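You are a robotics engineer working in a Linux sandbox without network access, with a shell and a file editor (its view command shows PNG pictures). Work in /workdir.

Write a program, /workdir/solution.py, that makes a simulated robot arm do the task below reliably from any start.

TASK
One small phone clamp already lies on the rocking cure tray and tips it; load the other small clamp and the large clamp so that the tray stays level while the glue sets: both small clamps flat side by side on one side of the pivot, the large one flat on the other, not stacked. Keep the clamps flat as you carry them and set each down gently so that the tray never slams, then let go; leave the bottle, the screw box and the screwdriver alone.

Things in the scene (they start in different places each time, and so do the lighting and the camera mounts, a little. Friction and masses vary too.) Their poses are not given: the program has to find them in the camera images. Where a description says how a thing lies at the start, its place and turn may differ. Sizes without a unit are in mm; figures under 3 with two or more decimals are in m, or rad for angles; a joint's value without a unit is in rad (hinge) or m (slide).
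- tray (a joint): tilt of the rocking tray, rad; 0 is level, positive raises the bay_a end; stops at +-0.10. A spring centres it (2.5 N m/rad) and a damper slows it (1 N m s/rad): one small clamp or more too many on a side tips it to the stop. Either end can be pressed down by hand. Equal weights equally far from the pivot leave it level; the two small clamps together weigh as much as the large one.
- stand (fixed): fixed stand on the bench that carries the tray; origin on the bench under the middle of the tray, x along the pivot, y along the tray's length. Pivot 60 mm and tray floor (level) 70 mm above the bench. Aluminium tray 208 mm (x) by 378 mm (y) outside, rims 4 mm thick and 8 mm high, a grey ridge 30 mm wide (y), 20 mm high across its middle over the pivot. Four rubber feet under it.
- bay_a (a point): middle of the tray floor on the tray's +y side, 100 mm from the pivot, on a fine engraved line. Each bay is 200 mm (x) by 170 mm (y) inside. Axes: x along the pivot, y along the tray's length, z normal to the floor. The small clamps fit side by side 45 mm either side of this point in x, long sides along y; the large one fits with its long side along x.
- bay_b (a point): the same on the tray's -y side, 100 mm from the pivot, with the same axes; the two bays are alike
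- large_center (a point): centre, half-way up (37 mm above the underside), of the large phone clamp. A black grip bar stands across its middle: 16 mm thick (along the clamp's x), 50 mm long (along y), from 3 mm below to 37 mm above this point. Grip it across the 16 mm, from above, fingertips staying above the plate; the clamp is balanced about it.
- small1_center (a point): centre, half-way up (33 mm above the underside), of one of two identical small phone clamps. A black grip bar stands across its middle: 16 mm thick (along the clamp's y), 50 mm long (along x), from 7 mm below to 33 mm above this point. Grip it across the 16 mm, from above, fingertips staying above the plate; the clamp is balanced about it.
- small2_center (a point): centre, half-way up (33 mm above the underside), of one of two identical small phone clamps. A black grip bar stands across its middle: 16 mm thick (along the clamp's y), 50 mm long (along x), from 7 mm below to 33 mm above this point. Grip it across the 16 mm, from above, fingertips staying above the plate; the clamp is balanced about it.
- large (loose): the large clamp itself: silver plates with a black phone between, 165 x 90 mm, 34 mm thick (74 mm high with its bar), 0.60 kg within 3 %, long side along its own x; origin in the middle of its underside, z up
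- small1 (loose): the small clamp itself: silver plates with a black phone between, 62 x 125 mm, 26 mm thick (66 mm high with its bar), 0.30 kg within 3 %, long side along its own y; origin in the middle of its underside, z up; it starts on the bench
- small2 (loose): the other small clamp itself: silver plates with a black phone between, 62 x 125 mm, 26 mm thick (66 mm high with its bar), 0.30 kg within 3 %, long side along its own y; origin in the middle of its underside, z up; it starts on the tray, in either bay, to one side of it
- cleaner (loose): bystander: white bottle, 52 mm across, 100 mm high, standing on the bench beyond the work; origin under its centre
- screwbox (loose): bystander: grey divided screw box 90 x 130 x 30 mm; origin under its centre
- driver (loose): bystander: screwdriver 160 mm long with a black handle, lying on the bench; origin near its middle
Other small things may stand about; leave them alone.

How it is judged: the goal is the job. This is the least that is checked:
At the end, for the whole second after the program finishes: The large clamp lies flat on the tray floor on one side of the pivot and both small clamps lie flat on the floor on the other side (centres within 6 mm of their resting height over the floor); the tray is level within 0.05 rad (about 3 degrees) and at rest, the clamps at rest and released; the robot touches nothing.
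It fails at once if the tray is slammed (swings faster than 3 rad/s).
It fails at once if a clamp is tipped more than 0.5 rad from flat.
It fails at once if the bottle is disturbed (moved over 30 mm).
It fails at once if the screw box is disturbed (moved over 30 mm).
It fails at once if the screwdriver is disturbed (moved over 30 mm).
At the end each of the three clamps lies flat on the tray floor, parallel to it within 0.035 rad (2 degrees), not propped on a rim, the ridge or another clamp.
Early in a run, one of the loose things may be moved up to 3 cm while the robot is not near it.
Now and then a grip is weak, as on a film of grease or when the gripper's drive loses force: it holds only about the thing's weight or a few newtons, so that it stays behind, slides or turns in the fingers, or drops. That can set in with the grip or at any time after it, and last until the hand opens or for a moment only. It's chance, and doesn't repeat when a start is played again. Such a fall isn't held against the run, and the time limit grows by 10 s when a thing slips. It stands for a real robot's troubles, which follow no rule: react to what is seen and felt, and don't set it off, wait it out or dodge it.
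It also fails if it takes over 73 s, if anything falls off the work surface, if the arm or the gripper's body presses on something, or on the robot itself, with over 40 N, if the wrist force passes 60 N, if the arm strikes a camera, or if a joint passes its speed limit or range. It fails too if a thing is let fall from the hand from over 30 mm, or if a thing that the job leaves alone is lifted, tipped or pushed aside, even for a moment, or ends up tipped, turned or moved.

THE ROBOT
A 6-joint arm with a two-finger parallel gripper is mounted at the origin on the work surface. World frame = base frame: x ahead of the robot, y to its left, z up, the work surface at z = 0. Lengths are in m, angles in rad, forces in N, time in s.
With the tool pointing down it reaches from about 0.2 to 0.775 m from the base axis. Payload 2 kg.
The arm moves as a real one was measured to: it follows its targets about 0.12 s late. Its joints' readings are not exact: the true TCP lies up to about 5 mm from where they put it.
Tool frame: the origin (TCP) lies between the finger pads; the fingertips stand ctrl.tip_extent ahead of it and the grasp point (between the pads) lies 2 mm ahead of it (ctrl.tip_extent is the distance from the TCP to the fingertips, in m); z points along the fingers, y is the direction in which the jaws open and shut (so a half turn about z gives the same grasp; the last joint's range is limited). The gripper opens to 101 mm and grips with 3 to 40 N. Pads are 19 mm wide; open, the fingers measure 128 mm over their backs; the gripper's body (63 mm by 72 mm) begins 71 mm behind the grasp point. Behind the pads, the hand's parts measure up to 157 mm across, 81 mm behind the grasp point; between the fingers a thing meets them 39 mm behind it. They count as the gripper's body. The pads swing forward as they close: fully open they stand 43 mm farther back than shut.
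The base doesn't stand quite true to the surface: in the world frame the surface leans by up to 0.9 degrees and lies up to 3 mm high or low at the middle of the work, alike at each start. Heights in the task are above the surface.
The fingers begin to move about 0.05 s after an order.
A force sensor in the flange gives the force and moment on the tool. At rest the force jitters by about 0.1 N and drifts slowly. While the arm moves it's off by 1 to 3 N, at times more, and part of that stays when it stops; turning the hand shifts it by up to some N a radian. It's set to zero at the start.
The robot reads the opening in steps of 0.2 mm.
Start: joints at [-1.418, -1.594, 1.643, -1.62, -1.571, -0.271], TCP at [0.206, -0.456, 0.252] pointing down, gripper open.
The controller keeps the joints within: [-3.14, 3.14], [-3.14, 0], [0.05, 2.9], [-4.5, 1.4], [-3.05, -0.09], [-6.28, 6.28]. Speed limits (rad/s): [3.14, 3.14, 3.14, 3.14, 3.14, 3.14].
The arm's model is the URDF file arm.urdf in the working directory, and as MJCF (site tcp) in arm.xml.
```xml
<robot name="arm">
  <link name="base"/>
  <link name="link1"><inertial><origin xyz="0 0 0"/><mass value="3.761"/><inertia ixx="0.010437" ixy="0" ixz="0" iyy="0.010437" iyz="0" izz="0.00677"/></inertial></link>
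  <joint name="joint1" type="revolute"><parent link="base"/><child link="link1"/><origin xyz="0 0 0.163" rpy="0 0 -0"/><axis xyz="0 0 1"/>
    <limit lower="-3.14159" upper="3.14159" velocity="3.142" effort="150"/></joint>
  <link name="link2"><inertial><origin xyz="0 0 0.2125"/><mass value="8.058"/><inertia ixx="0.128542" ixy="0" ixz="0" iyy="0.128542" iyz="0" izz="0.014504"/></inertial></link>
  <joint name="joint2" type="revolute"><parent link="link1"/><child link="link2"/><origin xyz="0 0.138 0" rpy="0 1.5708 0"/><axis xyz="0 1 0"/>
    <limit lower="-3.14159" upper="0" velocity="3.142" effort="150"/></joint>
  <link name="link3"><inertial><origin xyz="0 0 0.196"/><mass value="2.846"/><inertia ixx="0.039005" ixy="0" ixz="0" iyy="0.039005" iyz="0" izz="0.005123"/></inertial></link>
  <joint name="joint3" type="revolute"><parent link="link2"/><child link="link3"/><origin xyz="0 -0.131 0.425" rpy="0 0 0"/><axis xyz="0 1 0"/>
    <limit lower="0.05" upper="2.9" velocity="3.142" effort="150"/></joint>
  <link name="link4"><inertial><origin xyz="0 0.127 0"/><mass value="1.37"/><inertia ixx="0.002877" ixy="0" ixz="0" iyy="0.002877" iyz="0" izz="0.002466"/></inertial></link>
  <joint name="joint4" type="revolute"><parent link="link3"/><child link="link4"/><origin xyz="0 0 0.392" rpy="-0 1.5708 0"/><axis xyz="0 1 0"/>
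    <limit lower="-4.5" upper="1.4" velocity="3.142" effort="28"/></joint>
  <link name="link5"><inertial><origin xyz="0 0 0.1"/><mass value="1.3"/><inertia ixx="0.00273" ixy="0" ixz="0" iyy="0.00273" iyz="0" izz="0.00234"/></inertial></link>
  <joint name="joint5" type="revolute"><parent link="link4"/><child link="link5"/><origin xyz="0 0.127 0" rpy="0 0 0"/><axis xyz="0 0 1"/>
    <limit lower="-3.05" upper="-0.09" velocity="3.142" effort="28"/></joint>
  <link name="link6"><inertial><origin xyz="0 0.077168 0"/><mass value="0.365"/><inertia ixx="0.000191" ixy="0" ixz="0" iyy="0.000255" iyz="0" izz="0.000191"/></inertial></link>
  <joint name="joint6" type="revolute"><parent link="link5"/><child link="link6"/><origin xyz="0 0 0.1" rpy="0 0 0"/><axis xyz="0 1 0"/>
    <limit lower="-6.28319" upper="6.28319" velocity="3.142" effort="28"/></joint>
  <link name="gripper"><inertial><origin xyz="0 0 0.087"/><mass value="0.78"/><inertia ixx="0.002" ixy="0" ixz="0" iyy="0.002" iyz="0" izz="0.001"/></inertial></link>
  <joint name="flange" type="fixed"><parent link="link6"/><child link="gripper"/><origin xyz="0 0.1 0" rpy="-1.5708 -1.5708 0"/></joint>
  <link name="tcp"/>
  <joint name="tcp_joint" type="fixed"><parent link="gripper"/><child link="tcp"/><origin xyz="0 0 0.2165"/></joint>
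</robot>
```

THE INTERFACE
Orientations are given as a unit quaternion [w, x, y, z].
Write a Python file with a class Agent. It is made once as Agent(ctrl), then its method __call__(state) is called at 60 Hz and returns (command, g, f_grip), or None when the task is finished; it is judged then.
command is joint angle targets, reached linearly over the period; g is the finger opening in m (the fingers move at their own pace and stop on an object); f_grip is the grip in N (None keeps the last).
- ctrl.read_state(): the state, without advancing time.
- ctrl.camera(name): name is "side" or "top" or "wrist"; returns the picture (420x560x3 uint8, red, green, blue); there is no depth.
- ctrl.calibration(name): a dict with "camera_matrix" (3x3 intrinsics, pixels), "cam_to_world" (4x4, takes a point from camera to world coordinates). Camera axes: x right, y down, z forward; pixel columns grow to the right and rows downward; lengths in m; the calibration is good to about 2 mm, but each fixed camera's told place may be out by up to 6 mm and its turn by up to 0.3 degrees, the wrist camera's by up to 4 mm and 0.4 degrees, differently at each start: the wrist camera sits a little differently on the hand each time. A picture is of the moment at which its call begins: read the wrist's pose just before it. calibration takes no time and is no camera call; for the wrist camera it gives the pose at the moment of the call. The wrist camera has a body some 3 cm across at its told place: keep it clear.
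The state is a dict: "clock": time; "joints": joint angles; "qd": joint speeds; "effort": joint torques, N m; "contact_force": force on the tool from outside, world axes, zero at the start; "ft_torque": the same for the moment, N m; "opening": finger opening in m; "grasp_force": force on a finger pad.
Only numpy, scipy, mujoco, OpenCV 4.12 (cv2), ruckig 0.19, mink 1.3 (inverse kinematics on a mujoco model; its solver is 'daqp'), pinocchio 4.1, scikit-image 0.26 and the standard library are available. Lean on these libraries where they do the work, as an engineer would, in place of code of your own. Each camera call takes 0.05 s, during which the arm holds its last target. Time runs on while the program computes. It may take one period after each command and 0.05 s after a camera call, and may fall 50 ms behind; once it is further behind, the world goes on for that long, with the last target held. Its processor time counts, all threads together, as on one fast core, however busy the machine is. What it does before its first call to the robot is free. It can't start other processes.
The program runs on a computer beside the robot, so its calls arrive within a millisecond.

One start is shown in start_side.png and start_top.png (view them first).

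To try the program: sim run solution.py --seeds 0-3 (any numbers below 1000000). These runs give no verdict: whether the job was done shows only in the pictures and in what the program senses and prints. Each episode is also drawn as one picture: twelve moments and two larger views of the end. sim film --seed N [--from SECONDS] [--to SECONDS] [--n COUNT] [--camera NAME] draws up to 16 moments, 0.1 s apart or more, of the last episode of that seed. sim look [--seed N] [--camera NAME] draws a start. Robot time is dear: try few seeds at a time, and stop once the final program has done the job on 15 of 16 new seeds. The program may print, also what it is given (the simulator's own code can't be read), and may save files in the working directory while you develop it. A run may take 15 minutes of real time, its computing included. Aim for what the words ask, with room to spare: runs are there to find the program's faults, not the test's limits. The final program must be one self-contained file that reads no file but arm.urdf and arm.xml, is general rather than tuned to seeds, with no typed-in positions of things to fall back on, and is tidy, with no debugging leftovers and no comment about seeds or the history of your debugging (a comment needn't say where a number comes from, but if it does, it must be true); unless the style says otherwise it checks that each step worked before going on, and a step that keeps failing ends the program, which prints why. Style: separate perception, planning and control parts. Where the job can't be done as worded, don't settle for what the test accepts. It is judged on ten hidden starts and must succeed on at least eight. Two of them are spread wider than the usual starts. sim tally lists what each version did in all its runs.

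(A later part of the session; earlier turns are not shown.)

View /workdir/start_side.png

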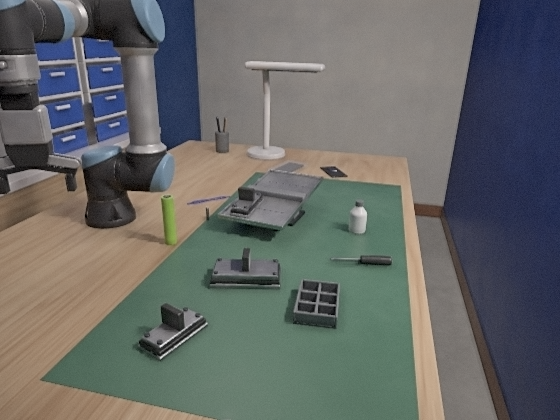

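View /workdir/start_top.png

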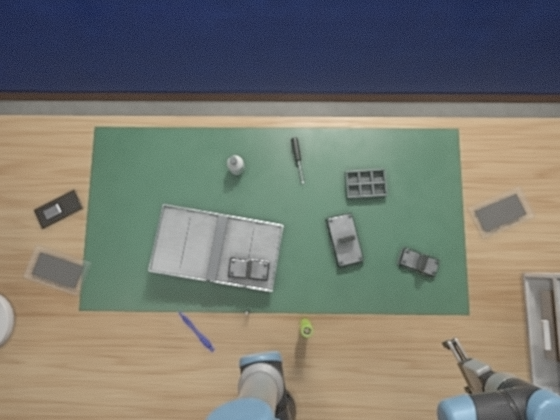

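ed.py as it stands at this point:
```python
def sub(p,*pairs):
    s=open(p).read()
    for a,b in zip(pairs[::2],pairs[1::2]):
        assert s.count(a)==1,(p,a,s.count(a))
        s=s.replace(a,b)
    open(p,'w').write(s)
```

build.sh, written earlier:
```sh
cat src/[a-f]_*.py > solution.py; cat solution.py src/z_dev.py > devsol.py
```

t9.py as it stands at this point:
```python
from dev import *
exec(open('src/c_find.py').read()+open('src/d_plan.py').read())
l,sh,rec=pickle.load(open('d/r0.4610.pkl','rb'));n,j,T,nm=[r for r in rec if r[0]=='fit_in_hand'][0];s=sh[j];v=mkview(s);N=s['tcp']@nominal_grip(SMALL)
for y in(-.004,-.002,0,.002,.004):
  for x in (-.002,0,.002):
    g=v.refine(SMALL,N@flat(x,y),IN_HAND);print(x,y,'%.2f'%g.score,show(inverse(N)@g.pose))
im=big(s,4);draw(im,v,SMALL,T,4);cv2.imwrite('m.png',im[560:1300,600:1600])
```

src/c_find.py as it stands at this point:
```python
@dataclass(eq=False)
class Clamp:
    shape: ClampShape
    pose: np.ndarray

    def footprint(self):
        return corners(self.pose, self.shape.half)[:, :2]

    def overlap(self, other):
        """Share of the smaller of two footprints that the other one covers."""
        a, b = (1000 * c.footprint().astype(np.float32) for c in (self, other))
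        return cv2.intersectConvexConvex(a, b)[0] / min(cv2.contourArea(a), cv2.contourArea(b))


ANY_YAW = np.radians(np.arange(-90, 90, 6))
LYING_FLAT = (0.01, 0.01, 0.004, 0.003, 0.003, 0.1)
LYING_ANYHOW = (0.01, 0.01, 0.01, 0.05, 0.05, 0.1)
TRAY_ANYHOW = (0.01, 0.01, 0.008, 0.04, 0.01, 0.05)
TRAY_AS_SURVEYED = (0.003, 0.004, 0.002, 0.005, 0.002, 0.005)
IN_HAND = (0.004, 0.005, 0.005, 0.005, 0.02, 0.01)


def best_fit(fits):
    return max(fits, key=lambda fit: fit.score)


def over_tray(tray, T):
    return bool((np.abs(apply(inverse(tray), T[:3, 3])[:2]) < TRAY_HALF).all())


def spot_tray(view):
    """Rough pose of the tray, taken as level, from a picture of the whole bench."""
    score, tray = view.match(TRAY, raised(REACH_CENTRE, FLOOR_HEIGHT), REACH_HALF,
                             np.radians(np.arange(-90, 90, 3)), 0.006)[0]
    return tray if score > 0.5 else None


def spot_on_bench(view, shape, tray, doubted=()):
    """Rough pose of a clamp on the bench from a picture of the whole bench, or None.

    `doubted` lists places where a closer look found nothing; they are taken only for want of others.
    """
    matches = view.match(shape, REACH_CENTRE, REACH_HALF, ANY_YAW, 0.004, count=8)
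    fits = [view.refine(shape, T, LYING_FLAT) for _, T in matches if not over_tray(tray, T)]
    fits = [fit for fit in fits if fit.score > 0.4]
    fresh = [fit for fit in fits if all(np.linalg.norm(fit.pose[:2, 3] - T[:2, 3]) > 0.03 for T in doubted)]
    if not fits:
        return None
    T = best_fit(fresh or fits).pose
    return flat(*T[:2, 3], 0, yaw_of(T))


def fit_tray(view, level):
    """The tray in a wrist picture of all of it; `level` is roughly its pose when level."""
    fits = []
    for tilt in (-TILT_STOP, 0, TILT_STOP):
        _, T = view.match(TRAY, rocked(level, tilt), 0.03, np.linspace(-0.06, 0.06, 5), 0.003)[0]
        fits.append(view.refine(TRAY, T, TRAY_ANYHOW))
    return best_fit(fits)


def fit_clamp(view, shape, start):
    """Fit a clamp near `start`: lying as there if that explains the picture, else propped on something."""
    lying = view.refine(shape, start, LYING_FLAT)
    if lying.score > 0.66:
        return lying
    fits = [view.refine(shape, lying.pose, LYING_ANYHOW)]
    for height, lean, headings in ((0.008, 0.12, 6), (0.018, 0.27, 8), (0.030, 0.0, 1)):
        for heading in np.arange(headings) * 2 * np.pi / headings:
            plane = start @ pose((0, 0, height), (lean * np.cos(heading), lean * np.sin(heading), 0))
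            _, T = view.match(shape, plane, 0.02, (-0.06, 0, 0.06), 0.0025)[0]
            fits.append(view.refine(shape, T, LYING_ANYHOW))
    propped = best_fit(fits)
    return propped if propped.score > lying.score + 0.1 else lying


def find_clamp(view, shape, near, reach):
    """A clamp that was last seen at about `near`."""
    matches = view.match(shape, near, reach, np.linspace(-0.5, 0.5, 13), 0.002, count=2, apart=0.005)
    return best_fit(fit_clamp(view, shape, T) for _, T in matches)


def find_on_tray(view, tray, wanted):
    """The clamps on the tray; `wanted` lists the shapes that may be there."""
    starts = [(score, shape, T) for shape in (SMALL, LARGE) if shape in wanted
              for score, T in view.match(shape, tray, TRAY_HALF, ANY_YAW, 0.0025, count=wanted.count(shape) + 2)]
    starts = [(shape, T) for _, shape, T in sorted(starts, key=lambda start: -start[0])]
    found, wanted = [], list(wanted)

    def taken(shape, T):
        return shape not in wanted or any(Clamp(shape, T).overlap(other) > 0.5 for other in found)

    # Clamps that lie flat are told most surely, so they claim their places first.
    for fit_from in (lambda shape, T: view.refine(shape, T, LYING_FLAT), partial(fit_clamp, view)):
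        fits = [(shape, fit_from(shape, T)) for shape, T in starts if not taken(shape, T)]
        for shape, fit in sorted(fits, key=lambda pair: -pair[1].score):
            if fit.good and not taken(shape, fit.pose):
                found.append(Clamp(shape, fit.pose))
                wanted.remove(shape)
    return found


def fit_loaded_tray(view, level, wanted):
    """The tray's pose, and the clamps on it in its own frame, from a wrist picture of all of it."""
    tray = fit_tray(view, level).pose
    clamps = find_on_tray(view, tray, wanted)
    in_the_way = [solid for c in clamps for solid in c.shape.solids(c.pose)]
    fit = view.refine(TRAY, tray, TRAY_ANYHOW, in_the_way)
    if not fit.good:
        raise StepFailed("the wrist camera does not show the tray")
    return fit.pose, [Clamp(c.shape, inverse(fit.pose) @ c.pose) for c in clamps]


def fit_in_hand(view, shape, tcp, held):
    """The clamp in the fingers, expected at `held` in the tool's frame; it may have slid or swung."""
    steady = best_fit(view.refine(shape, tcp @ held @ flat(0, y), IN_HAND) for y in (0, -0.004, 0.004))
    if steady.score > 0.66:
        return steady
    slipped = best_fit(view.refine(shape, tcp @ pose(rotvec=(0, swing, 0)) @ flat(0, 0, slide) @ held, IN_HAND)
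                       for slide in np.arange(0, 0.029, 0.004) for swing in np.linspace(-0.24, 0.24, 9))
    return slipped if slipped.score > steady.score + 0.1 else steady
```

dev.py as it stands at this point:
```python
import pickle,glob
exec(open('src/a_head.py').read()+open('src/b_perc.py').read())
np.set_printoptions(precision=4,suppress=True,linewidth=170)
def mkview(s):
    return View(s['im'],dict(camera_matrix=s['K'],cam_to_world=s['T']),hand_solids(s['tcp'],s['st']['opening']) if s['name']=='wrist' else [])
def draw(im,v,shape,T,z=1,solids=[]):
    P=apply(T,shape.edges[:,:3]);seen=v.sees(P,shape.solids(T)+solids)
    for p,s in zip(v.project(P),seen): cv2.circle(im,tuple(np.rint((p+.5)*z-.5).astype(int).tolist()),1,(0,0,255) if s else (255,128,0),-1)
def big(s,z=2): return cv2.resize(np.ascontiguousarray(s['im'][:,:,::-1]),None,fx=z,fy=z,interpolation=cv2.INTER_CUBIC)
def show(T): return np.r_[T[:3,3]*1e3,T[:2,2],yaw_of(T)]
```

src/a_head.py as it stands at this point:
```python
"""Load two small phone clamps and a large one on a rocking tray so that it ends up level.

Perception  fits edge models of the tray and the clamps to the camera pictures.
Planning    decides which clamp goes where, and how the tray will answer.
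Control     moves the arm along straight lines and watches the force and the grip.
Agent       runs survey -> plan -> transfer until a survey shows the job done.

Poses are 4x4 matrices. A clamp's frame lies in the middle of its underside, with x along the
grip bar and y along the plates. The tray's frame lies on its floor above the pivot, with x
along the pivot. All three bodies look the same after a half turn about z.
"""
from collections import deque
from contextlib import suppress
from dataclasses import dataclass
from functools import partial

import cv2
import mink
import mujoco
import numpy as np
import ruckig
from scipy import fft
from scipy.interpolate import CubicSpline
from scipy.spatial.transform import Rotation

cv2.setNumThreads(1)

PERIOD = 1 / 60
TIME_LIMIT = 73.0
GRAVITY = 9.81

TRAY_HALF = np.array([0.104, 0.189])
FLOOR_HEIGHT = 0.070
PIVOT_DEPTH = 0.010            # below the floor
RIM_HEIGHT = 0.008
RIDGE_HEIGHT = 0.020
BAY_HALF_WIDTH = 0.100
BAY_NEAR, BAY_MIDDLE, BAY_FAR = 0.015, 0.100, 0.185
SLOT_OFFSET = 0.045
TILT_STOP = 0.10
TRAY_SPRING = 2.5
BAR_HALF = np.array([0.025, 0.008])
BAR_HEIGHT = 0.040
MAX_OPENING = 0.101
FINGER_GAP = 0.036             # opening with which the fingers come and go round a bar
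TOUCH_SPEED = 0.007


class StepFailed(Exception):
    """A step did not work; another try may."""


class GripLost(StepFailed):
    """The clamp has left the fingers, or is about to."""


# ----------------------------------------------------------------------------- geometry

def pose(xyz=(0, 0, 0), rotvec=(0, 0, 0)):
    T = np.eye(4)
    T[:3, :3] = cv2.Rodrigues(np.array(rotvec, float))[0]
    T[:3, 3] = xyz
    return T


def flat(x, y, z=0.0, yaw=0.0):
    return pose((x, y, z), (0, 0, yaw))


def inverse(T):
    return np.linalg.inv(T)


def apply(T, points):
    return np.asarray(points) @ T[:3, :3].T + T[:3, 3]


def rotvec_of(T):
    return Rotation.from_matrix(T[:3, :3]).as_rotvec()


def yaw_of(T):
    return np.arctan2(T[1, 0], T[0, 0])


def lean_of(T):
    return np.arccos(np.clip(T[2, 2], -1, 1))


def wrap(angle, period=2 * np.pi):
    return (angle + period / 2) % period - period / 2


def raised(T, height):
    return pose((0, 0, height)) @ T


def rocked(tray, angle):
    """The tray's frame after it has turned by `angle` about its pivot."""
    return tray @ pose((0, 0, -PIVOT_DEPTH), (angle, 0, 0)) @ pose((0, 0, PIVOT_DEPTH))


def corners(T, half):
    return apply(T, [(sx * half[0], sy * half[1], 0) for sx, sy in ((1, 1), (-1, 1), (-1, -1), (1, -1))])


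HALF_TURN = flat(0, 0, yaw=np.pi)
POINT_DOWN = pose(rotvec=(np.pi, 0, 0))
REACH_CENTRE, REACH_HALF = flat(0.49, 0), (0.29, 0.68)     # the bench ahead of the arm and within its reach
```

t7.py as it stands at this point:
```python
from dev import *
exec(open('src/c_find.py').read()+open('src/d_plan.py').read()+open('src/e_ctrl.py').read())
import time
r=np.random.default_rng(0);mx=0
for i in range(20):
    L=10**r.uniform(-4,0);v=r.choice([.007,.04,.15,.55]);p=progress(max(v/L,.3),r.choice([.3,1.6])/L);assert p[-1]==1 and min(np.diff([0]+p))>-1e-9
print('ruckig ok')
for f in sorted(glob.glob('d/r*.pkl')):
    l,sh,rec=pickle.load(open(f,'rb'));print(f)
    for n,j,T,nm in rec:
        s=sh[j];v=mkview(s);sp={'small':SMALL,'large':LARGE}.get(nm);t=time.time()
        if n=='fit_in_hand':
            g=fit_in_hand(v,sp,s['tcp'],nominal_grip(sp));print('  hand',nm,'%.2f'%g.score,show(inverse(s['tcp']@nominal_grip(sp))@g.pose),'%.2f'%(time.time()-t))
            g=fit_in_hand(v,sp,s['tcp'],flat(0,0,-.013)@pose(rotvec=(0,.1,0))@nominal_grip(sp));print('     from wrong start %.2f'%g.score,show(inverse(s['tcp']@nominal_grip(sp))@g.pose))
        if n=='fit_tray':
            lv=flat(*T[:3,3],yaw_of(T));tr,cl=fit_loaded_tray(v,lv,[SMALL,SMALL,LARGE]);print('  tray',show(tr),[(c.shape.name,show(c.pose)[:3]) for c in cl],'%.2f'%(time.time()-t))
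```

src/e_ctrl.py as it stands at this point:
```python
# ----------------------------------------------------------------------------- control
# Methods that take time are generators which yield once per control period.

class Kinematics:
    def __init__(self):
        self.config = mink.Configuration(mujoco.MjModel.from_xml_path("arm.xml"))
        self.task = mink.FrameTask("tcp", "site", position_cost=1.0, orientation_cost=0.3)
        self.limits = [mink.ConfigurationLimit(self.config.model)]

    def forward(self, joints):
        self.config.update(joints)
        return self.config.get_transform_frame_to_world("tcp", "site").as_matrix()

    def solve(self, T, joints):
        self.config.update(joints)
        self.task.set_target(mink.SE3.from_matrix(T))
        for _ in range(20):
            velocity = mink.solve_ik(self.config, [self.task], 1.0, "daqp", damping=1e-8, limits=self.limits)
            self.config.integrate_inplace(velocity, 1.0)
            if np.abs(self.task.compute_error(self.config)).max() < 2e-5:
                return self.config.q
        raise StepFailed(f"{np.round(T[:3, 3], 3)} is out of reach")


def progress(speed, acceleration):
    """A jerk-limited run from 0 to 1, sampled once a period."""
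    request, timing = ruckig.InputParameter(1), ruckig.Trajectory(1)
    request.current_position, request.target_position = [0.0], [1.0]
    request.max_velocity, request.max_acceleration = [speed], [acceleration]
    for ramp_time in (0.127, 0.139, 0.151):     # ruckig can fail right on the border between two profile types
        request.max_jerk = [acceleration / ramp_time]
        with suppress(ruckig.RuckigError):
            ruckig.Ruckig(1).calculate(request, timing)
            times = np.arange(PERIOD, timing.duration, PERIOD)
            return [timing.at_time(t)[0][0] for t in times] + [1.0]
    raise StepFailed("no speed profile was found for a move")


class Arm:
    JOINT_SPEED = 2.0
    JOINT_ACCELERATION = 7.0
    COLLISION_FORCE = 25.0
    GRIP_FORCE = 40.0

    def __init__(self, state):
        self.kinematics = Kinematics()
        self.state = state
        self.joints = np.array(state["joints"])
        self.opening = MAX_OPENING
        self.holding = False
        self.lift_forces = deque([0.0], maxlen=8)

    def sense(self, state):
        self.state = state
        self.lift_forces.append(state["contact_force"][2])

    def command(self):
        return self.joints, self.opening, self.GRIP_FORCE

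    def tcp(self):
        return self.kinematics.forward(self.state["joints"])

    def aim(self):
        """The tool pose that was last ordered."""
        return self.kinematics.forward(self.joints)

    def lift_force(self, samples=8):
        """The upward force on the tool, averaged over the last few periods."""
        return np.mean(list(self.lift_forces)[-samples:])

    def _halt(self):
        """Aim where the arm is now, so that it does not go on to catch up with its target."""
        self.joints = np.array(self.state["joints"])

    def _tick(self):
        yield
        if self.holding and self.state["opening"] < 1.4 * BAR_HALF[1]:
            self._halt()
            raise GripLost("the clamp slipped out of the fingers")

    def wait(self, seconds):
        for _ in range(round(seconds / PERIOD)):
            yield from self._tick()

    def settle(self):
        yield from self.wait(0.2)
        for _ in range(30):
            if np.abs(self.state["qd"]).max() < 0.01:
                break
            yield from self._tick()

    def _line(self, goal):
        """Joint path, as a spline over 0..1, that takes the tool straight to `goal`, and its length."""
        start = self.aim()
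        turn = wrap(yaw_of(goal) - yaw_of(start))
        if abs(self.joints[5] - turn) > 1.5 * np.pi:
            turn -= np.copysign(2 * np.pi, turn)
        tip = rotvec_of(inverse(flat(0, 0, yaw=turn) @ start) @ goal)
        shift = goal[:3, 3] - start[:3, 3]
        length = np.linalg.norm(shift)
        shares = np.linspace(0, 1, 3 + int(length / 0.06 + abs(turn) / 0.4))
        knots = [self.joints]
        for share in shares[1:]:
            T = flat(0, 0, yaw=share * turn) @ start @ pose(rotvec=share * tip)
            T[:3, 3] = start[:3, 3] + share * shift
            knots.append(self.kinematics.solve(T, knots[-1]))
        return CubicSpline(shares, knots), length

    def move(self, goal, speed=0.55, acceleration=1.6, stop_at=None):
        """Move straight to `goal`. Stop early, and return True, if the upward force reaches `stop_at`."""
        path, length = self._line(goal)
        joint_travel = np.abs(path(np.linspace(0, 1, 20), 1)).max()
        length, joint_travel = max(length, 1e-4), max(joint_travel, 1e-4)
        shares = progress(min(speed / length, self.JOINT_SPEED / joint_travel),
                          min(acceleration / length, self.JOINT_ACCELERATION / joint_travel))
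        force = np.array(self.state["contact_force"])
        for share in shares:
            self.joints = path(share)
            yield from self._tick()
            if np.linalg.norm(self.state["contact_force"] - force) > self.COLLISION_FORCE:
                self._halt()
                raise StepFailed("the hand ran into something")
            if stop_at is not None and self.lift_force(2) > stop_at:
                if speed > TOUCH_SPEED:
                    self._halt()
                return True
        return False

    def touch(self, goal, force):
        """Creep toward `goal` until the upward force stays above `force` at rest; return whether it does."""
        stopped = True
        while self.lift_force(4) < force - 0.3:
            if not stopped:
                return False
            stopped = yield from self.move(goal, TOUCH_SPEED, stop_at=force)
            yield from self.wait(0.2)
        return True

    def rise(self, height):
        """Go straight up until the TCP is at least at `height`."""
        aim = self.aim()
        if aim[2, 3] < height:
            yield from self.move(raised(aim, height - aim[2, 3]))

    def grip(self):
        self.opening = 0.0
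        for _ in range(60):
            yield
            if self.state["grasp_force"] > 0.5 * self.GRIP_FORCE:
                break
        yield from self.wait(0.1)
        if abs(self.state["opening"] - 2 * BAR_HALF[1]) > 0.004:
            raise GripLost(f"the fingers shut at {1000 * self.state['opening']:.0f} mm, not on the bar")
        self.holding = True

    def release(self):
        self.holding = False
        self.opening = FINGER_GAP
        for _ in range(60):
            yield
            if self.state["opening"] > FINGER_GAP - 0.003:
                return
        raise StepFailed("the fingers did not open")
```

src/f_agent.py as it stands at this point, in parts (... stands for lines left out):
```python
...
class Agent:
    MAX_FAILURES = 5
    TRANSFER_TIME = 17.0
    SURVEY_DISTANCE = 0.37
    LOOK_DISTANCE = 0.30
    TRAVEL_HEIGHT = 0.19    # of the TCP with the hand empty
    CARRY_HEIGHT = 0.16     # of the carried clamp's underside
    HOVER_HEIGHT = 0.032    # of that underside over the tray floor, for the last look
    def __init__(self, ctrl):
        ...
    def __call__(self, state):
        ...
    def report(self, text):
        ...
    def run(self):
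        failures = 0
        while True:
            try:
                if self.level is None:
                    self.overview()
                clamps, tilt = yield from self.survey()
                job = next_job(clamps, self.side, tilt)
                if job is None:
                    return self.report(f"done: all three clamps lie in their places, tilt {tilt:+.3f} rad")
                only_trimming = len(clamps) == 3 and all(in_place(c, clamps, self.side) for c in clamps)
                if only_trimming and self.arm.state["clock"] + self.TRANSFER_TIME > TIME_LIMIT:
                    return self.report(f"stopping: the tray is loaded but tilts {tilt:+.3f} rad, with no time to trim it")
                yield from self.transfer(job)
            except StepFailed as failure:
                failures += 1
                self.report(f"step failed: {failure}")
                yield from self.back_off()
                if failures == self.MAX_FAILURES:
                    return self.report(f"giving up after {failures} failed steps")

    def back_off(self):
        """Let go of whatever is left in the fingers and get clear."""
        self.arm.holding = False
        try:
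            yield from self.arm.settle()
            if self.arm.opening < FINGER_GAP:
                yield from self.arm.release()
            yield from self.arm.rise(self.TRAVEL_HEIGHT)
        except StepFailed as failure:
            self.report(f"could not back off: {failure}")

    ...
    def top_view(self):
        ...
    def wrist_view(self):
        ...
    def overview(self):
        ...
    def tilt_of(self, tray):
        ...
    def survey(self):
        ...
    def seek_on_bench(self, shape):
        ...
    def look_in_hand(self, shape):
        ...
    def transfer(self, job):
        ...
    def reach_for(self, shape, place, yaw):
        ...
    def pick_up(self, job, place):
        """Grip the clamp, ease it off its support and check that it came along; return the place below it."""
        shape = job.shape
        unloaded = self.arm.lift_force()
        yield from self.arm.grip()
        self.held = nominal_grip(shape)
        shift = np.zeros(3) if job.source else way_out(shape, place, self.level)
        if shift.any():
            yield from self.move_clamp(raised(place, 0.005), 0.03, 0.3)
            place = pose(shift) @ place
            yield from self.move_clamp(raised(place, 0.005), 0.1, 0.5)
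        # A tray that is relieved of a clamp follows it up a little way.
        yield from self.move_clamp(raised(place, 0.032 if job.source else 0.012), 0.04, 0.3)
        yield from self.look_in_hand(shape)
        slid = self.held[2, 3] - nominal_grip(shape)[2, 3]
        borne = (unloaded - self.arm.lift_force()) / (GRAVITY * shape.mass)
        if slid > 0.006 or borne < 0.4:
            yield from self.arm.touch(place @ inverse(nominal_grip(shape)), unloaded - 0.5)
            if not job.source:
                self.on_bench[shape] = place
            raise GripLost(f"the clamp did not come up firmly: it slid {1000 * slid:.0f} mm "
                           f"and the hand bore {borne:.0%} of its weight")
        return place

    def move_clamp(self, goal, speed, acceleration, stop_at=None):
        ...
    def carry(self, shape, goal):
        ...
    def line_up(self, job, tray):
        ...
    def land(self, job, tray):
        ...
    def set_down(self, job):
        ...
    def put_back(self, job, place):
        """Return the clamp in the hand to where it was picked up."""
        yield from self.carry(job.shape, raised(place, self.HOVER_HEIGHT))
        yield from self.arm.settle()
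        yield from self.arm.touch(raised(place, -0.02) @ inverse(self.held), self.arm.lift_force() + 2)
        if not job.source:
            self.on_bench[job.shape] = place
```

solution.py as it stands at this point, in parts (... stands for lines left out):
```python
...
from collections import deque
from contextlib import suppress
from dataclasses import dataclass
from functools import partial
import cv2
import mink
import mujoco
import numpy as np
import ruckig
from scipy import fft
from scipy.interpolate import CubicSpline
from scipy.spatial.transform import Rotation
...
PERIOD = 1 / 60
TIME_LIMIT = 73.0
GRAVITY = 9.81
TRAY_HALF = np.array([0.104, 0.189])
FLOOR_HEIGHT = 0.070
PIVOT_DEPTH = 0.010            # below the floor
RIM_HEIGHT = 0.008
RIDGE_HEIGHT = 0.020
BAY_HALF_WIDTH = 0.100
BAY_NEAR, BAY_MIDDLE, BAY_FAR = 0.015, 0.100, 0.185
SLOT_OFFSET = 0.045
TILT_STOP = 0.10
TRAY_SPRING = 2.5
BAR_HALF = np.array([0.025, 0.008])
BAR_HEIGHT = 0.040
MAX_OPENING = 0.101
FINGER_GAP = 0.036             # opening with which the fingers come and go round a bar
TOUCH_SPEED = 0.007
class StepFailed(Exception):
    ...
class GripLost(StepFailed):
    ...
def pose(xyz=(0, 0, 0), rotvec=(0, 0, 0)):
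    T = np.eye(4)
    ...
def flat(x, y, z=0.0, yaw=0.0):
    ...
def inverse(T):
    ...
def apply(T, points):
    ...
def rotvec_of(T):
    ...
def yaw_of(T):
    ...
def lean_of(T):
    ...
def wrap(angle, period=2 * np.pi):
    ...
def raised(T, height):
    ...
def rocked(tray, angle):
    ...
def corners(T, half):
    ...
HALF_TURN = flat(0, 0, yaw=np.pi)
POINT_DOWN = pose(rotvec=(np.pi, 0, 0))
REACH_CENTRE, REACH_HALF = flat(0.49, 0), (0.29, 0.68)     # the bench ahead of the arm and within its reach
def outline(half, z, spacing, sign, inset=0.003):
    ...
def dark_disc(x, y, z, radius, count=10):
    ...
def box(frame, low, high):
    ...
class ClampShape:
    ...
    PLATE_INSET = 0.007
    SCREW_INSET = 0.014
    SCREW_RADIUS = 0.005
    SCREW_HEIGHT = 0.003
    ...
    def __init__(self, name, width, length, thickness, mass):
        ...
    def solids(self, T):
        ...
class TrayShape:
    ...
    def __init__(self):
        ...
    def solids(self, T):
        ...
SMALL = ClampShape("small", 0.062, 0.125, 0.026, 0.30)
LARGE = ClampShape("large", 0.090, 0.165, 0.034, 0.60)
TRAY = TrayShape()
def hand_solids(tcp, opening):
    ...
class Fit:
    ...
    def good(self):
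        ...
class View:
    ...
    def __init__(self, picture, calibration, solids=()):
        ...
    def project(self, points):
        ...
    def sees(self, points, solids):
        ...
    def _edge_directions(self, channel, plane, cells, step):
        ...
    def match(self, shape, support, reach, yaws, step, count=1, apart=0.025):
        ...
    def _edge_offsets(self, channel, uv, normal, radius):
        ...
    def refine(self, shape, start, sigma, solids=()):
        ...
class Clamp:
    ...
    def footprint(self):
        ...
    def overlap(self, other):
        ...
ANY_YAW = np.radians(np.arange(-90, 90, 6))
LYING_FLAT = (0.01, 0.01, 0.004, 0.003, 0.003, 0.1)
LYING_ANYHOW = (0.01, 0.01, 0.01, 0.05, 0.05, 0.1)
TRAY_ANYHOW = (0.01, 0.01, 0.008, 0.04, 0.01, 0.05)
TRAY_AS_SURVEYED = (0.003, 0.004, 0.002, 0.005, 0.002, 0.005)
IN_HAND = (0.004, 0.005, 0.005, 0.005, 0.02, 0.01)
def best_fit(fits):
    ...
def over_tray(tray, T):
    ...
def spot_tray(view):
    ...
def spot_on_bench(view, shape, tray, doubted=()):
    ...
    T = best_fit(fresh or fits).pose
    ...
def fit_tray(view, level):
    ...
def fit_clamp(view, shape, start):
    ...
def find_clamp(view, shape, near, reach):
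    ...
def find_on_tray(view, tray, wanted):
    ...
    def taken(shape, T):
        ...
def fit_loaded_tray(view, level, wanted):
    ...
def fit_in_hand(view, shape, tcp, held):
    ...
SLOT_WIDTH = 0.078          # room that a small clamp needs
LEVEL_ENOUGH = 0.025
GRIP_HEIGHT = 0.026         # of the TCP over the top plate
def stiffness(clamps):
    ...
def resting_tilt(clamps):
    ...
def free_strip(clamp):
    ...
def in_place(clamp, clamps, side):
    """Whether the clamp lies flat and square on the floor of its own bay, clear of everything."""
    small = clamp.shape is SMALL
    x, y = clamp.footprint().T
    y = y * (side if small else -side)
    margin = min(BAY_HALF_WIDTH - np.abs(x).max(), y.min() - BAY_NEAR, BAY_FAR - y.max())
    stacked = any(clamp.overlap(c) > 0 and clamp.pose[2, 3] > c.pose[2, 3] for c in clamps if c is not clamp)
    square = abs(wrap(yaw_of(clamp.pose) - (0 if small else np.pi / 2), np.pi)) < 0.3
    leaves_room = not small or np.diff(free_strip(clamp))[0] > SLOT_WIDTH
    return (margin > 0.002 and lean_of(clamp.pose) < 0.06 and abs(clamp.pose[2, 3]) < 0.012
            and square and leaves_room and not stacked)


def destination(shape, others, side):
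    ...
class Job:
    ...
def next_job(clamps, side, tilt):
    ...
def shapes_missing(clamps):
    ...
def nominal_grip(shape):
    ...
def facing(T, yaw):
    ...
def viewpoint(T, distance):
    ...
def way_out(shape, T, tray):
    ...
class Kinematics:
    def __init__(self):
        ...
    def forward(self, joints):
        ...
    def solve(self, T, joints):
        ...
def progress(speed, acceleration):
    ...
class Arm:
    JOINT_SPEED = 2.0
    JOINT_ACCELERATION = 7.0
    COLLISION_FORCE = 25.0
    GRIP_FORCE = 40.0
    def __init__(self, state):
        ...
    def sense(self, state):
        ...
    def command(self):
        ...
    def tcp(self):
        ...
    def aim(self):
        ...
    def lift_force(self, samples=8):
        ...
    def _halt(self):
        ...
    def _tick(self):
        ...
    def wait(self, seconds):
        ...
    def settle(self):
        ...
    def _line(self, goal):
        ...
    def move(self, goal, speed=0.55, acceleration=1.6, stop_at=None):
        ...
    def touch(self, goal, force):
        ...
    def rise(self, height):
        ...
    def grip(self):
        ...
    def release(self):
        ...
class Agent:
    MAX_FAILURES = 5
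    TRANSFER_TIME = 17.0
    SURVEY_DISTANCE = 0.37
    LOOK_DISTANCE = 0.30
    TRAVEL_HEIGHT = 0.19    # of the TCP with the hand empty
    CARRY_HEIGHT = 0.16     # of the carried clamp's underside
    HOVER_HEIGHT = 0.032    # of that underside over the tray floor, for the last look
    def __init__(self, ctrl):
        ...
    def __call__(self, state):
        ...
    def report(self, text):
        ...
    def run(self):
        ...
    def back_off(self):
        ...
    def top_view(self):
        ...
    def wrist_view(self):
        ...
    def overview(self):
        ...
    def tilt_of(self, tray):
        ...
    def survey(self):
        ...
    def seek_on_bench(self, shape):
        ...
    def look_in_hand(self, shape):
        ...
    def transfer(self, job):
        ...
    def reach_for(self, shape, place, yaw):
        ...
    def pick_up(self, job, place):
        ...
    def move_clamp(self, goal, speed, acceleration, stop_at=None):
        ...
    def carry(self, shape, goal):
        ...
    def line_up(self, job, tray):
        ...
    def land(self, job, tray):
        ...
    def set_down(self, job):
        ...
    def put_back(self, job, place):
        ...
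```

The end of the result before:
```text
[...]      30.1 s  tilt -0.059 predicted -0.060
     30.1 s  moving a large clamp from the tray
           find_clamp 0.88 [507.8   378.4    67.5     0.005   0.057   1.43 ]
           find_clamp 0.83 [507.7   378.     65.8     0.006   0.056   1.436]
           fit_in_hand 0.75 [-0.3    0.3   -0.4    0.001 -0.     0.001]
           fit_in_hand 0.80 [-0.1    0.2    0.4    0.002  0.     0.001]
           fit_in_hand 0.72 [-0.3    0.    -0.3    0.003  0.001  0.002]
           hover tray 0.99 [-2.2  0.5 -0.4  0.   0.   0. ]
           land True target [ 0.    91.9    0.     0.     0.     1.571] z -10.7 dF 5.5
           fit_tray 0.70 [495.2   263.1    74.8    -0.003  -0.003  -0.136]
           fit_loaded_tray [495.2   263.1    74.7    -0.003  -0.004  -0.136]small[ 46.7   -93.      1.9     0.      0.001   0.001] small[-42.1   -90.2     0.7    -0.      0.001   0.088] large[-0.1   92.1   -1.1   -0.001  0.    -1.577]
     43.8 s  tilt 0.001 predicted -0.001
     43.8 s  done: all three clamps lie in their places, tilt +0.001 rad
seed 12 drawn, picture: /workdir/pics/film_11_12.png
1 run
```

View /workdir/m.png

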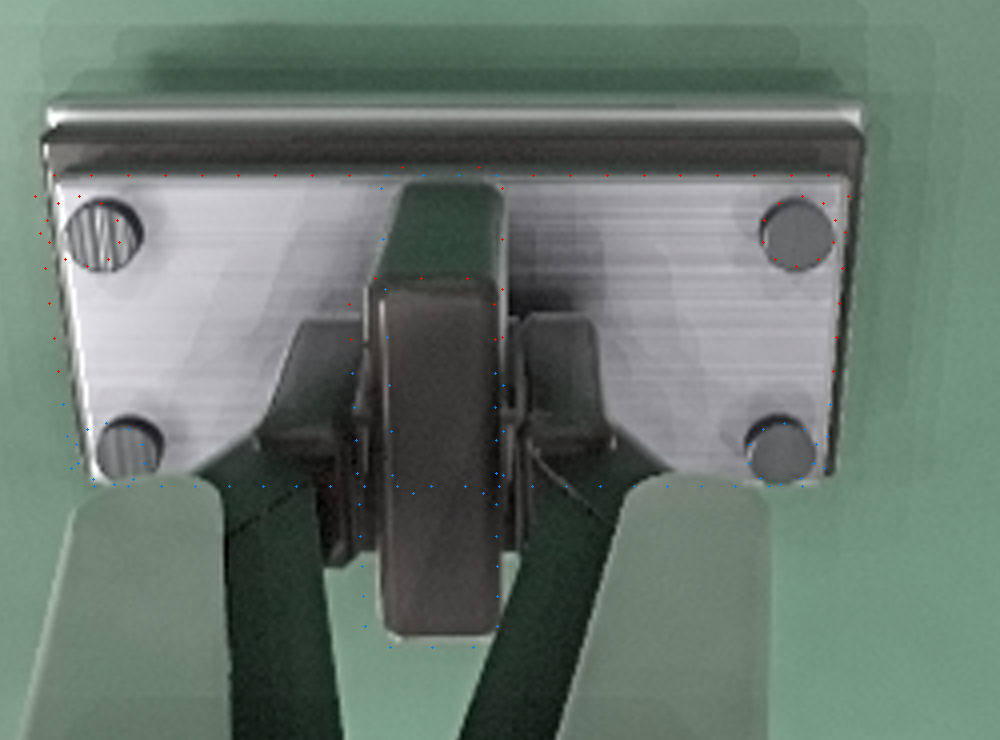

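```bash
cd /workdir; python3 - <<'E'
from ed import sub
sub('src/c_find.py',
'''    return best_fit(fit_clamp(view, shape, T) for _, T in matches)''','''    start = max((T for _, T in matches), key=lambda T: view.refine(shape, T, LYING_FLAT).score)
    return fit_clamp(view, shape, start)''',
'''    steady = best_fit(view.refine(shape, tcp @ held @ flat(0, y), IN_HAND) for y in (0, -0.004, 0.004))''',
'''    steady = best_fit(view.refine(shape, tcp @ held @ flat(x, y), IN_HAND)
                      for x in (-0.001, 0.001) for y in np.linspace(-0.004, 0.004, 5))''',
'count=2, apart=0.005','count=3, apart=0.005',
'LYING_FLAT = (','# How far a fit may stray from its start: x, y, z, then turns about the same axes.\nLYING_FLAT = (')
sub('src/a_head.py','''class GripLost''','''class Stuck(Exception):
    """Nothing more can safely be tried."""


class GripLost''')
sub('src/e_ctrl.py','''        self.holding = True
''','''        if self.state["grasp_force"] < 0.4 * self.GRIP_FORCE:
            raise GripLost(f"the fingers grip with only {self.state['grasp_force']:.0f} N")
        self.holding = True
''')
sub('src/f_agent.py','slid > 0.006','slid > 0.007',
'''                    return self.report(f"done: all three clamps lie in their places, tilt {tilt:+.3f} rad")
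''','''                    places = ", ".join(f"{c.shape.name} at {np.rint(1000 * c.pose[:2, 3])} mm" for c in clamps)
                    return self.report(f"done: {places}, tilt {tilt:+.3f} rad")
''',
'''            except StepFailed as failure:
                failures += 1
''','''            except Stuck as failure:
                return self.report(f"giving up: {failure}")
            except StepFailed as failure:
                failures += 1
''',
'''        yield from self.carry(job.shape, raised(place, self.HOVER_HEIGHT))
        yield from self.arm.settle()
        yield from self.arm.touch(raised(place, -0.02) @ inverse(self.held), self.arm.lift_force() + 2)
''','''        try:
            yield from self.carry(job.shape, raised(place, self.HOVER_HEIGHT))
            yield from self.move_clamp(raised(place, 0.008), 0.04, 0.3, stop_at=self.arm.lift_force() + 5)
            yield from self.arm.settle()
            yield from self.arm.touch(raised(place, -0.015) @ inverse(self.held), self.arm.lift_force() + 2)
        except GripLost:
            raise
        except StepFailed as failure:
            raise Stuck(f"the {job.shape.name} clamp can be neither set down nor put back: {failure}")
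''')
E
sh build.sh; (cat devsol.py; cat <<'E'
_B=Agent
class Agent(_B):
    n=0
    def set_down(s,job):
        s.n+=1
        if s.n==1: job.target=flat(-np.sign(job.target[0,3])*.033,0)@job.target
        yield from super().set_down(job)
E
) > inj1.py; sim run inj1.py --seeds 24
```

```text
seed 24: ran (50.83 s, 0.47 s of it while the program computed)
  peaks (forces smoothed over 0.04 s; joint_speed as a share of its limit): {'wrist_N': 15.11, 'joint_speed': 0.63}
  printed:
    id 0.4462
           spot_on_bench [ 509.7   -444.9      0.       0.       0.       0.338]
           spot_on_bench [ 576.8   -173.3      0.       0.      -0.      -1.631]
           fit_tray 0.86 [610.4   102.7    71.8    -0.007  -0.099  -0.   ]
           fit_loaded_tray [610.4   102.7    71.8    -0.009  -0.1    -0.001]small[  50.6   -101.9      1.       0.002    0.001    0.046]
      2.2 s  tilt 0.100 predicted 0.100
      2.2 s  moving a small clamp from the bench
           find_clamp 0.86 [ 518.2   -446.8      7.       0.      -0.       0.336]
           find_clamp 0.81 [ 518.4  -446.8     6.9     0.     -0.      0.33]
           fit_in_hand 0.73 [ 0.1    2.3   -0.7    0.009 -0.001  0.004]
           fit_in_hand 0.77 [-0.9    2.4   -0.7    0.007 -0.001 -0.001]
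           fit_in_hand 0.77 [-0.8    2.4   -0.6    0.005 -0.002 -0.   ]
           hover tray 0.75 [ 0.6   -0.7    2.     0.     0.001  0.   ]
           land False target [  -8.6 -101.9    0.     0.     0.     0. ] z 17.4 dF 6.1
           fit_in_hand 0.82 [-0.8    2.6   -0.5    0.013 -0.002  0.004]
           fit_in_hand 0.83 [-1.2    2.6   -0.2    0.026 -0.001  0.002]
           hover tray 0.80 [ 0.8   -0.6    1.8    0.     0.001 -0.001]
           land False target [  -8.6 -101.9    0.     0.     0.     0. ] z 17.0 dF 7.6
           fit_in_hand 0.85 [-1.2    2.8    0.     0.029 -0.001  0.005]
           fit_in_hand 0.79 [-0.8    2.6   -0.2    0.025  0.     0.002]
     19.8 s  step failed: the small clamp did not land on the tray floor
           fit_tray 0.87 [610.4   102.8    71.8    -0.009  -0.099  -0.001]
           fit_loaded_tray [610.4   102.8    71.8    -0.009  -0.1    -0.001]small[  53.2   -101.8      1.3      0.001    0.001    0.035]
     22.6 s  tilt 0.100 predicted 0.100
     22.6 s  moving a small clamp from the bench
           find_clamp 0.85 [ 518.8   -446.2      7.6      0.      -0.       0.332]
           find_clamp 0.84 [ 518.7   -446.4      6.9      0.      -0.       0.329]
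           fit_in_hand 0.77 [-0.4    2.4   -0.7   -0.003 -0.     0.   ]
           fit_in_hand 0.79 [-0.6    2.4   -0.7   -0.004  0.    -0.002]
           fit_in_hand 0.78 [-0.6    2.3   -0.8   -0.007  0.    -0.001]
           hover tray 0.70 [ 1.6   -1.     2.     0.    -0.001  0.001]
           land True target [ -40.  -101.8    0.     0.     0.     0. ] z 0.2 dF 8.7
           fit_tray 0.82 [610.3   102.8    71.7    -0.008  -0.099  -0.001]
           fit_loaded_tray [610.3   102.8    71.7    -0.009  -0.1    -0.001]small[ -38.2   -100.6      0.3      0.       0.001    0.01 ] small[  53.1   -101.7      1.8      0.001    0.001    0.035]
     34.9 s  tilt 0.100 predicted 0.100
     34.9 s  moving a large clamp from the bench
           find_clamp 0.86 [ 603.8   -176.6      4.2      0.       0.       1.505]
           find_clamp 0.82 [ 604.    -175.9      2.8     -0.       0.       1.506]
           fit_in_hand 0.77 [-0.9    2.8   -0.5    0.011 -0.001  0.001]
           fit_in_hand 0.74 [-1.2    2.6   -0.2    0.017 -0.001 -0.001]
           fit_in_hand 0.71 [-2.2    2.8   -1.     0.023 -0.001  0.006]
           hover tray 0.99 [-6.5   -0.3    0.1    0.    -0.001  0.002]
           land True target [  0.    101.2     0.      0.      0.      1.571] z -10.3 dF 7.3
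           fit_tray 0.76 [610.5   103.7    71.9    -0.01    0.005  -0.001]
           fit_loaded_tray [610.5   103.6    71.9    -0.009   0.005  -0.001]small[  53.    -102.1      1.5     -0.       0.001    0.036] small[ -38.7   -101.      -0.5     -0.       0.       0.007] large[ -0.6   103.2    -2.6    -0.      0.001  -1.571]
     49.3 s  tilt -0.004 predicted -0.005
     49.3 s  done: small at [  53. -102.] mm, small at [ -39. -101.] mm, large at [ -1. 103.] mm, tilt -0.004 rad
seed 24 drawn, picture: /workdir/pics/film_12_24.png
1 run
```

```bash
cd /workdir; awk 'length>120' solution.py; sed -n '/^@dataclass(eq=False)/,$p' solution.py | sed -n '1,130p'; sed -n '/^class Agent/,/def look_in_hand/p' solution.py; wc -l solution.py
```

```text
                    return self.report(f"stopping: the tray is loaded but tilts {tilt:+.3f} rad, with no time to trim it")
@dataclass(eq=False)
class Clamp:
    shape: ClampShape
    pose: np.ndarray

    def footprint(self):
        return corners(self.pose, self.shape.half)[:, :2]

    def overlap(self, other):
        """Share of the smaller of two footprints that the other one covers."""
        a, b = (1000 * c.footprint().astype(np.float32) for c in (self, other))
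        return cv2.intersectConvexConvex(a, b)[0] / min(cv2.contourArea(a), cv2.contourArea(b))


ANY_YAW = np.radians(np.arange(-90, 90, 6))
# How far a fit may stray from its start: x, y, z, then turns about the same axes.
LYING_FLAT = (0.01, 0.01, 0.004, 0.003, 0.003, 0.1)
LYING_ANYHOW = (0.01, 0.01, 0.01, 0.05, 0.05, 0.1)
TRAY_ANYHOW = (0.01, 0.01, 0.008, 0.04, 0.01, 0.05)
TRAY_AS_SURVEYED = (0.003, 0.004, 0.002, 0.005, 0.002, 0.005)
IN_HAND = (0.004, 0.005, 0.005, 0.005, 0.02, 0.01)


def best_fit(fits):
    return max(fits, key=lambda fit: fit.score)


def over_tray(tray, T):
    return bool((np.abs(apply(inverse(tray), T[:3, 3])[:2]) < TRAY_HALF).all())


def spot_tray(view):
    """Rough pose of the tray, taken as level, from a picture of the whole bench."""
    score, tray = view.match(TRAY, raised(REACH_CENTRE, FLOOR_HEIGHT), REACH_HALF,
                             np.radians(np.arange(-90, 90, 3)), 0.006)[0]
    return tray if score > 0.5 else None


def spot_on_bench(view, shape, tray, doubted=()):
    """Rough pose of a clamp on the bench from a picture of the whole bench, or None.

    `doubted` lists places where a closer look found nothing; they are taken only for want of others.
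    """
    matches = view.match(shape, REACH_CENTRE, REACH_HALF, ANY_YAW, 0.004, count=8)
    fits = [view.refine(shape, T, LYING_FLAT) for _, T in matches if not over_tray(tray, T)]
    fits = [fit for fit in fits if fit.score > 0.4]
    fresh = [fit for fit in fits if all(np.linalg.norm(fit.pose[:2, 3] - T[:2, 3]) > 0.03 for T in doubted)]
    if not fits:
        return None
    T = best_fit(fresh or fits).pose
    return flat(*T[:2, 3], 0, yaw_of(T))


def fit_tray(view, level):
    """The tray in a wrist picture of all of it; `level` is roughly its pose when level."""
    fits = []
    for tilt in (-TILT_STOP, 0, TILT_STOP):
        _, T = view.match(TRAY, rocked(level, tilt), 0.03, np.linspace(-0.06, 0.06, 5), 0.003)[0]
        fits.append(view.refine(TRAY, T, TRAY_ANYHOW))
    return best_fit(fits)


def fit_clamp(view, shape, start):
    """Fit a clamp near `start`: lying as there if that explains the picture, else propped on something."""
    lying = view.refine(shape, start, LYING_FLAT)
    if lying.score > 0.66:
        return lying
    fits = [view.refine(shape, lying.pose, LYING_ANYHOW)]
    for height, lean, headings in ((0.008, 0.12, 6), (0.018, 0.27, 8), (0.030, 0.0, 1)):
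        for heading in np.arange(headings) * 2 * np.pi / headings:
            plane = start @ pose((0, 0, height), (lean * np.cos(heading), lean * np.sin(heading), 0))
            _, T = view.match(shape, plane, 0.02, (-0.06, 0, 0.06), 0.0025)[0]
            fits.append(view.refine(shape, T, LYING_ANYHOW))
    propped = best_fit(fits)
    return propped if propped.score > lying.score + 0.1 else lying


def find_clamp(view, shape, near, reach):
    """A clamp that was last seen at about `near`."""
    matches = view.match(shape, near, reach, np.linspace(-0.5, 0.5, 13), 0.002, count=3, apart=0.005)
    start = max((T for _, T in matches), key=lambda T: view.refine(shape, T, LYING_FLAT).score)
    return fit_clamp(view, shape, start)


def find_on_tray(view, tray, wanted):
    """The clamps on the tray; `wanted` lists the shapes that may be there."""
    starts = [(score, shape, T) for shape in (SMALL, LARGE) if shape in wanted
              for score, T in view.match(shape, tray, TRAY_HALF, ANY_YAW, 0.0025, count=wanted.count(shape) + 2)]
    starts = [(shape, T) for _, shape, T in sorted(starts, key=lambda start: -start[0])]
    found, wanted = [], list(wanted)

    def taken(shape, T):
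        return shape not in wanted or any(Clamp(shape, T).overlap(other) > 0.5 for other in found)

    # Clamps that lie flat are told most surely, so they claim their places first.
    for fit_from in (lambda shape, T: view.refine(shape, T, LYING_FLAT), partial(fit_clamp, view)):
        fits = [(shape, fit_from(shape, T)) for shape, T in starts if not taken(shape, T)]
        for shape, fit in sorted(fits, key=lambda pair: -pair[1].score):
            if fit.good and not taken(shape, fit.pose):
                found.append(Clamp(shape, fit.pose))
                wanted.remove(shape)
    return found


def fit_loaded_tray(view, level, wanted):
    """The tray's pose, and the clamps on it in its own frame, from a wrist picture of all of it."""
    tray = fit_tray(view, level).pose
    clamps = find_on_tray(view, tray, wanted)
    in_the_way = [solid for c in clamps for solid in c.shape.solids(c.pose)]
    fit = view.refine(TRAY, tray, TRAY_ANYHOW, in_the_way)
    if not fit.good:
        raise StepFailed("the wrist camera does not show the tray")
    return fit.pose, [Clamp(c.shape, inverse(fit.pose) @ c.pose) for c in clamps]


def fit_in_hand(view, shape, tcp, held):
    """The clamp in the fingers, expected at `held` in the tool's frame; it may have slid or swung."""
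    steady = best_fit(view.refine(shape, tcp @ held @ flat(x, y), IN_HAND)
                      for x in (-0.001, 0.001) for y in np.linspace(-0.004, 0.004, 5))
    if steady.score > 0.66:
        return steady
    slipped = best_fit(view.refine(shape, tcp @ pose(rotvec=(0, swing, 0)) @ flat(0, 0, slide) @ held, IN_HAND)
                       for slide in np.arange(0, 0.029, 0.004) for swing in np.linspace(-0.24, 0.24, 9))
    return slipped if slipped.score > steady.score + 0.1 else steady


# ----------------------------------------------------------------------------- planning
# Clamp poses in this part are in the tray's frame. `side` is the sign of y in the small clamps' bay.

SLOT_WIDTH = 0.078          # room that a small clamp needs
class Agent:
    MAX_FAILURES = 5
    TRANSFER_TIME = 17.0
    SURVEY_DISTANCE = 0.37
    LOOK_DISTANCE = 0.30
    TRAVEL_HEIGHT = 0.19    # of the TCP with the hand empty
    CARRY_HEIGHT = 0.16     # of the carried clamp's underside
    HOVER_HEIGHT = 0.032    # of that underside over the tray floor, for the last look

    def __init__(self, ctrl):
        self.ctrl = ctrl
        self.arm = Arm(ctrl.read_state())
        self.home = self.arm.aim()
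        self.level = None       # the tray's pose when level
        self.tray = None        # the tray's pose at the last survey
        self.side = None
        self.on_bench = {}      # shape -> where such a clamp was last seen on the bench
        self.doubted = {SMALL: [], LARGE: []}   # places where a close look showed no such clamp
        self.held = None        # pose of the gripped clamp in the tool's frame
        self.steps = self.run()

    def __call__(self, state):
        self.arm.sense(state)
        try:
            next(self.steps)
        except StopIteration:
            return None
        return self.arm.command()

    def report(self, text):
        print(f"{self.arm.state['clock']:5.1f} s  {text}")

    def run(self):
        failures = 0
        while True:
            try:
                if self.level is None:
                    self.overview()
                clamps, tilt = yield from self.survey()
                job = next_job(clamps, self.side, tilt)
                if job is None:
                    places = ", ".join(f"{c.shape.name} at {np.rint(1000 * c.pose[:2, 3])} mm" for c in clamps)
                    return self.report(f"done: {places}, tilt {tilt:+.3f} rad")
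                only_trimming = len(clamps) == 3 and all(in_place(c, clamps, self.side) for c in clamps)
                if only_trimming and self.arm.state["clock"] + self.TRANSFER_TIME > TIME_LIMIT:
                    return self.report(f"stopping: the tray is loaded but tilts {tilt:+.3f} rad, with no time to trim it")
                yield from self.transfer(job)
            except Stuck as failure:
                return self.report(f"giving up: {failure}")
            except StepFailed as failure:
                failures += 1
                self.report(f"step failed: {failure}")
                yield from self.back_off()
                if failures == self.MAX_FAILURES:
                    return self.report(f"giving up after {failures} failed steps")

    def back_off(self):
        """Let go of whatever is left in the fingers and get clear."""
        self.arm.holding = False
        try:
            yield from self.arm.settle()
            if self.arm.opening < FINGER_GAP:
                yield from self.arm.release()
            yield from self.arm.rise(self.TRAVEL_HEIGHT)
        except StepFailed as failure:
            self.report(f"could not back off: {failure}")

    # ---- looking

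    def top_view(self):
        return View(self.ctrl.camera("top"), self.ctrl.calibration("top"))

    def wrist_view(self):
        yield from self.arm.settle()
        calibration = self.ctrl.calibration("wrist")
        hand = hand_solids(self.arm.tcp(), self.arm.state["opening"])
        return View(self.ctrl.camera("wrist"), calibration, hand)

    def overview(self):
        view = self.top_view()
        self.level = spot_tray(view)
        if self.level is None:
            raise StepFailed("the top camera does not show the tray")
        for shape in (SMALL, LARGE):
            self.on_bench[shape] = spot_on_bench(view, shape, self.level)

    def tilt_of(self, tray):
        return rotvec_of(inverse(self.level) @ tray)[0]

    def survey(self):
        """Look at the whole tray from above; return the clamps on it and its tilt."""
        self.arm.opening = MAX_OPENING
        yield from self.arm.move(viewpoint(self.level, self.SURVEY_DISTANCE))
        view = yield from self.wrist_view()
        wanted = [SMALL, SMALL, LARGE]
        for shape, place in self.on_bench.items():
            if place is not None:
                wanted.remove(shape)
        self.tray, clamps = fit_loaded_tray(view, self.level, wanted)
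        if self.side is None:
            if not clamps:
                raise StepFailed("no clamp is to be seen on the tray")
            # The first clamp holds the tray on its stop, which shows where level is.
            self.side = np.sign(clamps[0].pose[1, 3])
            tilt = self.tilt_of(self.tray)
            self.level = rocked(self.tray, -np.clip(-self.side * TILT_STOP, tilt - 0.03, tilt + 0.03))
        return clamps, self.tilt_of(self.tray)

    def seek_on_bench(self, shape):
        """Where a clamp lies on the bench; if the arm may be hiding it, look from the home pose."""
        place = self.on_bench.pop(shape, None)
        if place is None and not self.doubted[shape]:
            place = spot_on_bench(self.top_view(), shape, self.level)
        if place is None:
            yield from self.arm.move(self.home)
            yield from self.arm.settle()
            place = spot_on_bench(self.top_view(), shape, self.level, self.doubted[shape])
        if place is None:
            raise StepFailed(f"a {shape.name} clamp is nowhere to be seen")
        return place

    def look_in_hand(self, shape):
996 solution.py
```

```bash
cd /workdir; python3 - <<'E'
from ed import sub
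sub('src/f_agent.py','f"stopping: the tray is loaded but tilts {tilt:+.3f} rad, with no time to trim it"','f"stopping: the loaded tray tilts {tilt:+.3f} rad, with no time to trim it"',
'        self.side = None\n','        self.side = None        # sign of y in the small clamps\' bay\n')
sub('src/d_plan.py','margin > 0.002','margin > 0.003')
sub('src/c_find.py','''    starts = [(shape, T) for _, shape, T in sorted(starts, key=lambda start: -start[0])]
''','','''    starts = [(score, shape, T) for shape in (SMALL, LARGE) if shape in wanted
              for score, T in''','''    starts = [(shape, T) for shape in (SMALL, LARGE) if shape in wanted
              for _, T in''',
'''    fresh = [fit for fit in fits if all(np.linalg.norm(fit.pose[:2, 3] - T[:2, 3]) > 0.03 for T in doubted)]
    if not fits:
        return None
''','''    if not fits:
        return None
    fresh = [fit for fit in fits if all(np.linalg.norm(fit.pose[:2, 3] - T[:2, 3]) > 0.03 for T in doubted)]
''')
E
sh build.sh; sim run solution.py --seeds 100-105
```

```text
seed 100: ran (44.51 s, 1.19 s of it while the program computed)
  peaks (forces smoothed over 0.04 s; joint_speed as a share of its limit): {'wrist_N': 7.84, 'joint_speed': 0.63}
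  printed:
      2.4 s  moving a small clamp from the bench
     15.2 s  moving a large clamp from the bench
     20.3 s  step failed: the clamp did not come up firmly: it slid 12 mm and the hand bore 20% of its weight
     22.7 s  moving a large clamp from the bench
     27.9 s  step failed: the clamp slipped out of the fingers
     30.5 s  moving a large clamp from the bench
     43.1 s  done: small at [-51.  97.] mm, large at [  0. -98.] mm, small at [43. 98.] mm, tilt -0.006 rad
seed 101: ran (27.82 s, 0.46 s of it while the program computed)
  peaks (forces smoothed over 0.04 s; joint_speed as a share of its limit): {'wrist_N': 7.88, 'joint_speed': 0.62}
  printed:
      2.1 s  moving a small clamp from the bench
     13.8 s  moving a large clamp from the bench
     26.4 s  done: large at [ -0. -94.] mm, small at [41. 93.] mm, small at [-53.  93.] mm, tilt -0.008 rad
seed 102: ran (30.26 s, 0.46 s of it while the program computed)
  peaks (forces smoothed over 0.04 s; joint_speed as a share of its limit): {'wrist_N': 8.04, 'joint_speed': 0.62}
  printed:
      2.4 s  moving a small clamp from the bench
     13.9 s  moving a large clamp from the bench
     28.8 s  done: small at [  43. -106.] mm, small at [ -46. -110.] mm, large at [  1. 109.] mm, tilt -0.002 rad
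seed 103: ran (31.11 s, 0.72 s of it while the program computed)
  peaks (forces smoothed over 0.04 s; joint_speed as a share of its limit): {'wrist_N': 8.04, 'joint_speed': 0.63}
  printed:
      2.6 s  moving a small clamp from the bench
     14.9 s  moving a large clamp from the bench
     29.7 s  done: small at [ -44. -102.] mm, small at [  43. -104.] mm, large at [  0. 105.] mm, tilt -0.003 rad
seed 104: ran (28.37 s, 0.39 s of it while the program computed)
  peaks (forces smoothed over 0.04 s; joint_speed as a share of its limit): {'wrist_N': 7.95, 'joint_speed': 0.63}
  printed:
      2.3 s  moving a small clamp from the bench
     14.1 s  moving a large clamp from the bench
     26.9 s  done: large at [ -1. -91.] mm, small at [-39.  94.] mm, small at [50. 88.] mm, tilt -0.008 rad
seed 105: ran (29.87 s, 0.33 s of it while the program computed)
  peaks (forces smoothed over 0.04 s; joint_speed as a share of its limit): {'wrist_N': 7.93, 'joint_speed': 0.63}
  printed:
      2.3 s  moving a small clamp from the bench
     13.9 s  moving a large clamp from the bench
     28.4 s  done: small at [51. 97.] mm, large at [  1. -97.] mm, small at [-42.  97.] mm, tilt -0.008 rad
seed 100 drawn, picture: /workdir/pics/film_18_100.png
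seed 101 drawn, picture: /workdir/pics/film_18_101.png
seed 102 drawn, picture: /workdir/pics/film_18_102.png
seed 103 drawn, picture: /workdir/pics/film_18_103.png
seed 104 drawn, picture: /workdir/pics/film_18_104.png
seed 105 drawn, picture: /workdir/pics/film_18_105.png
6 run
```

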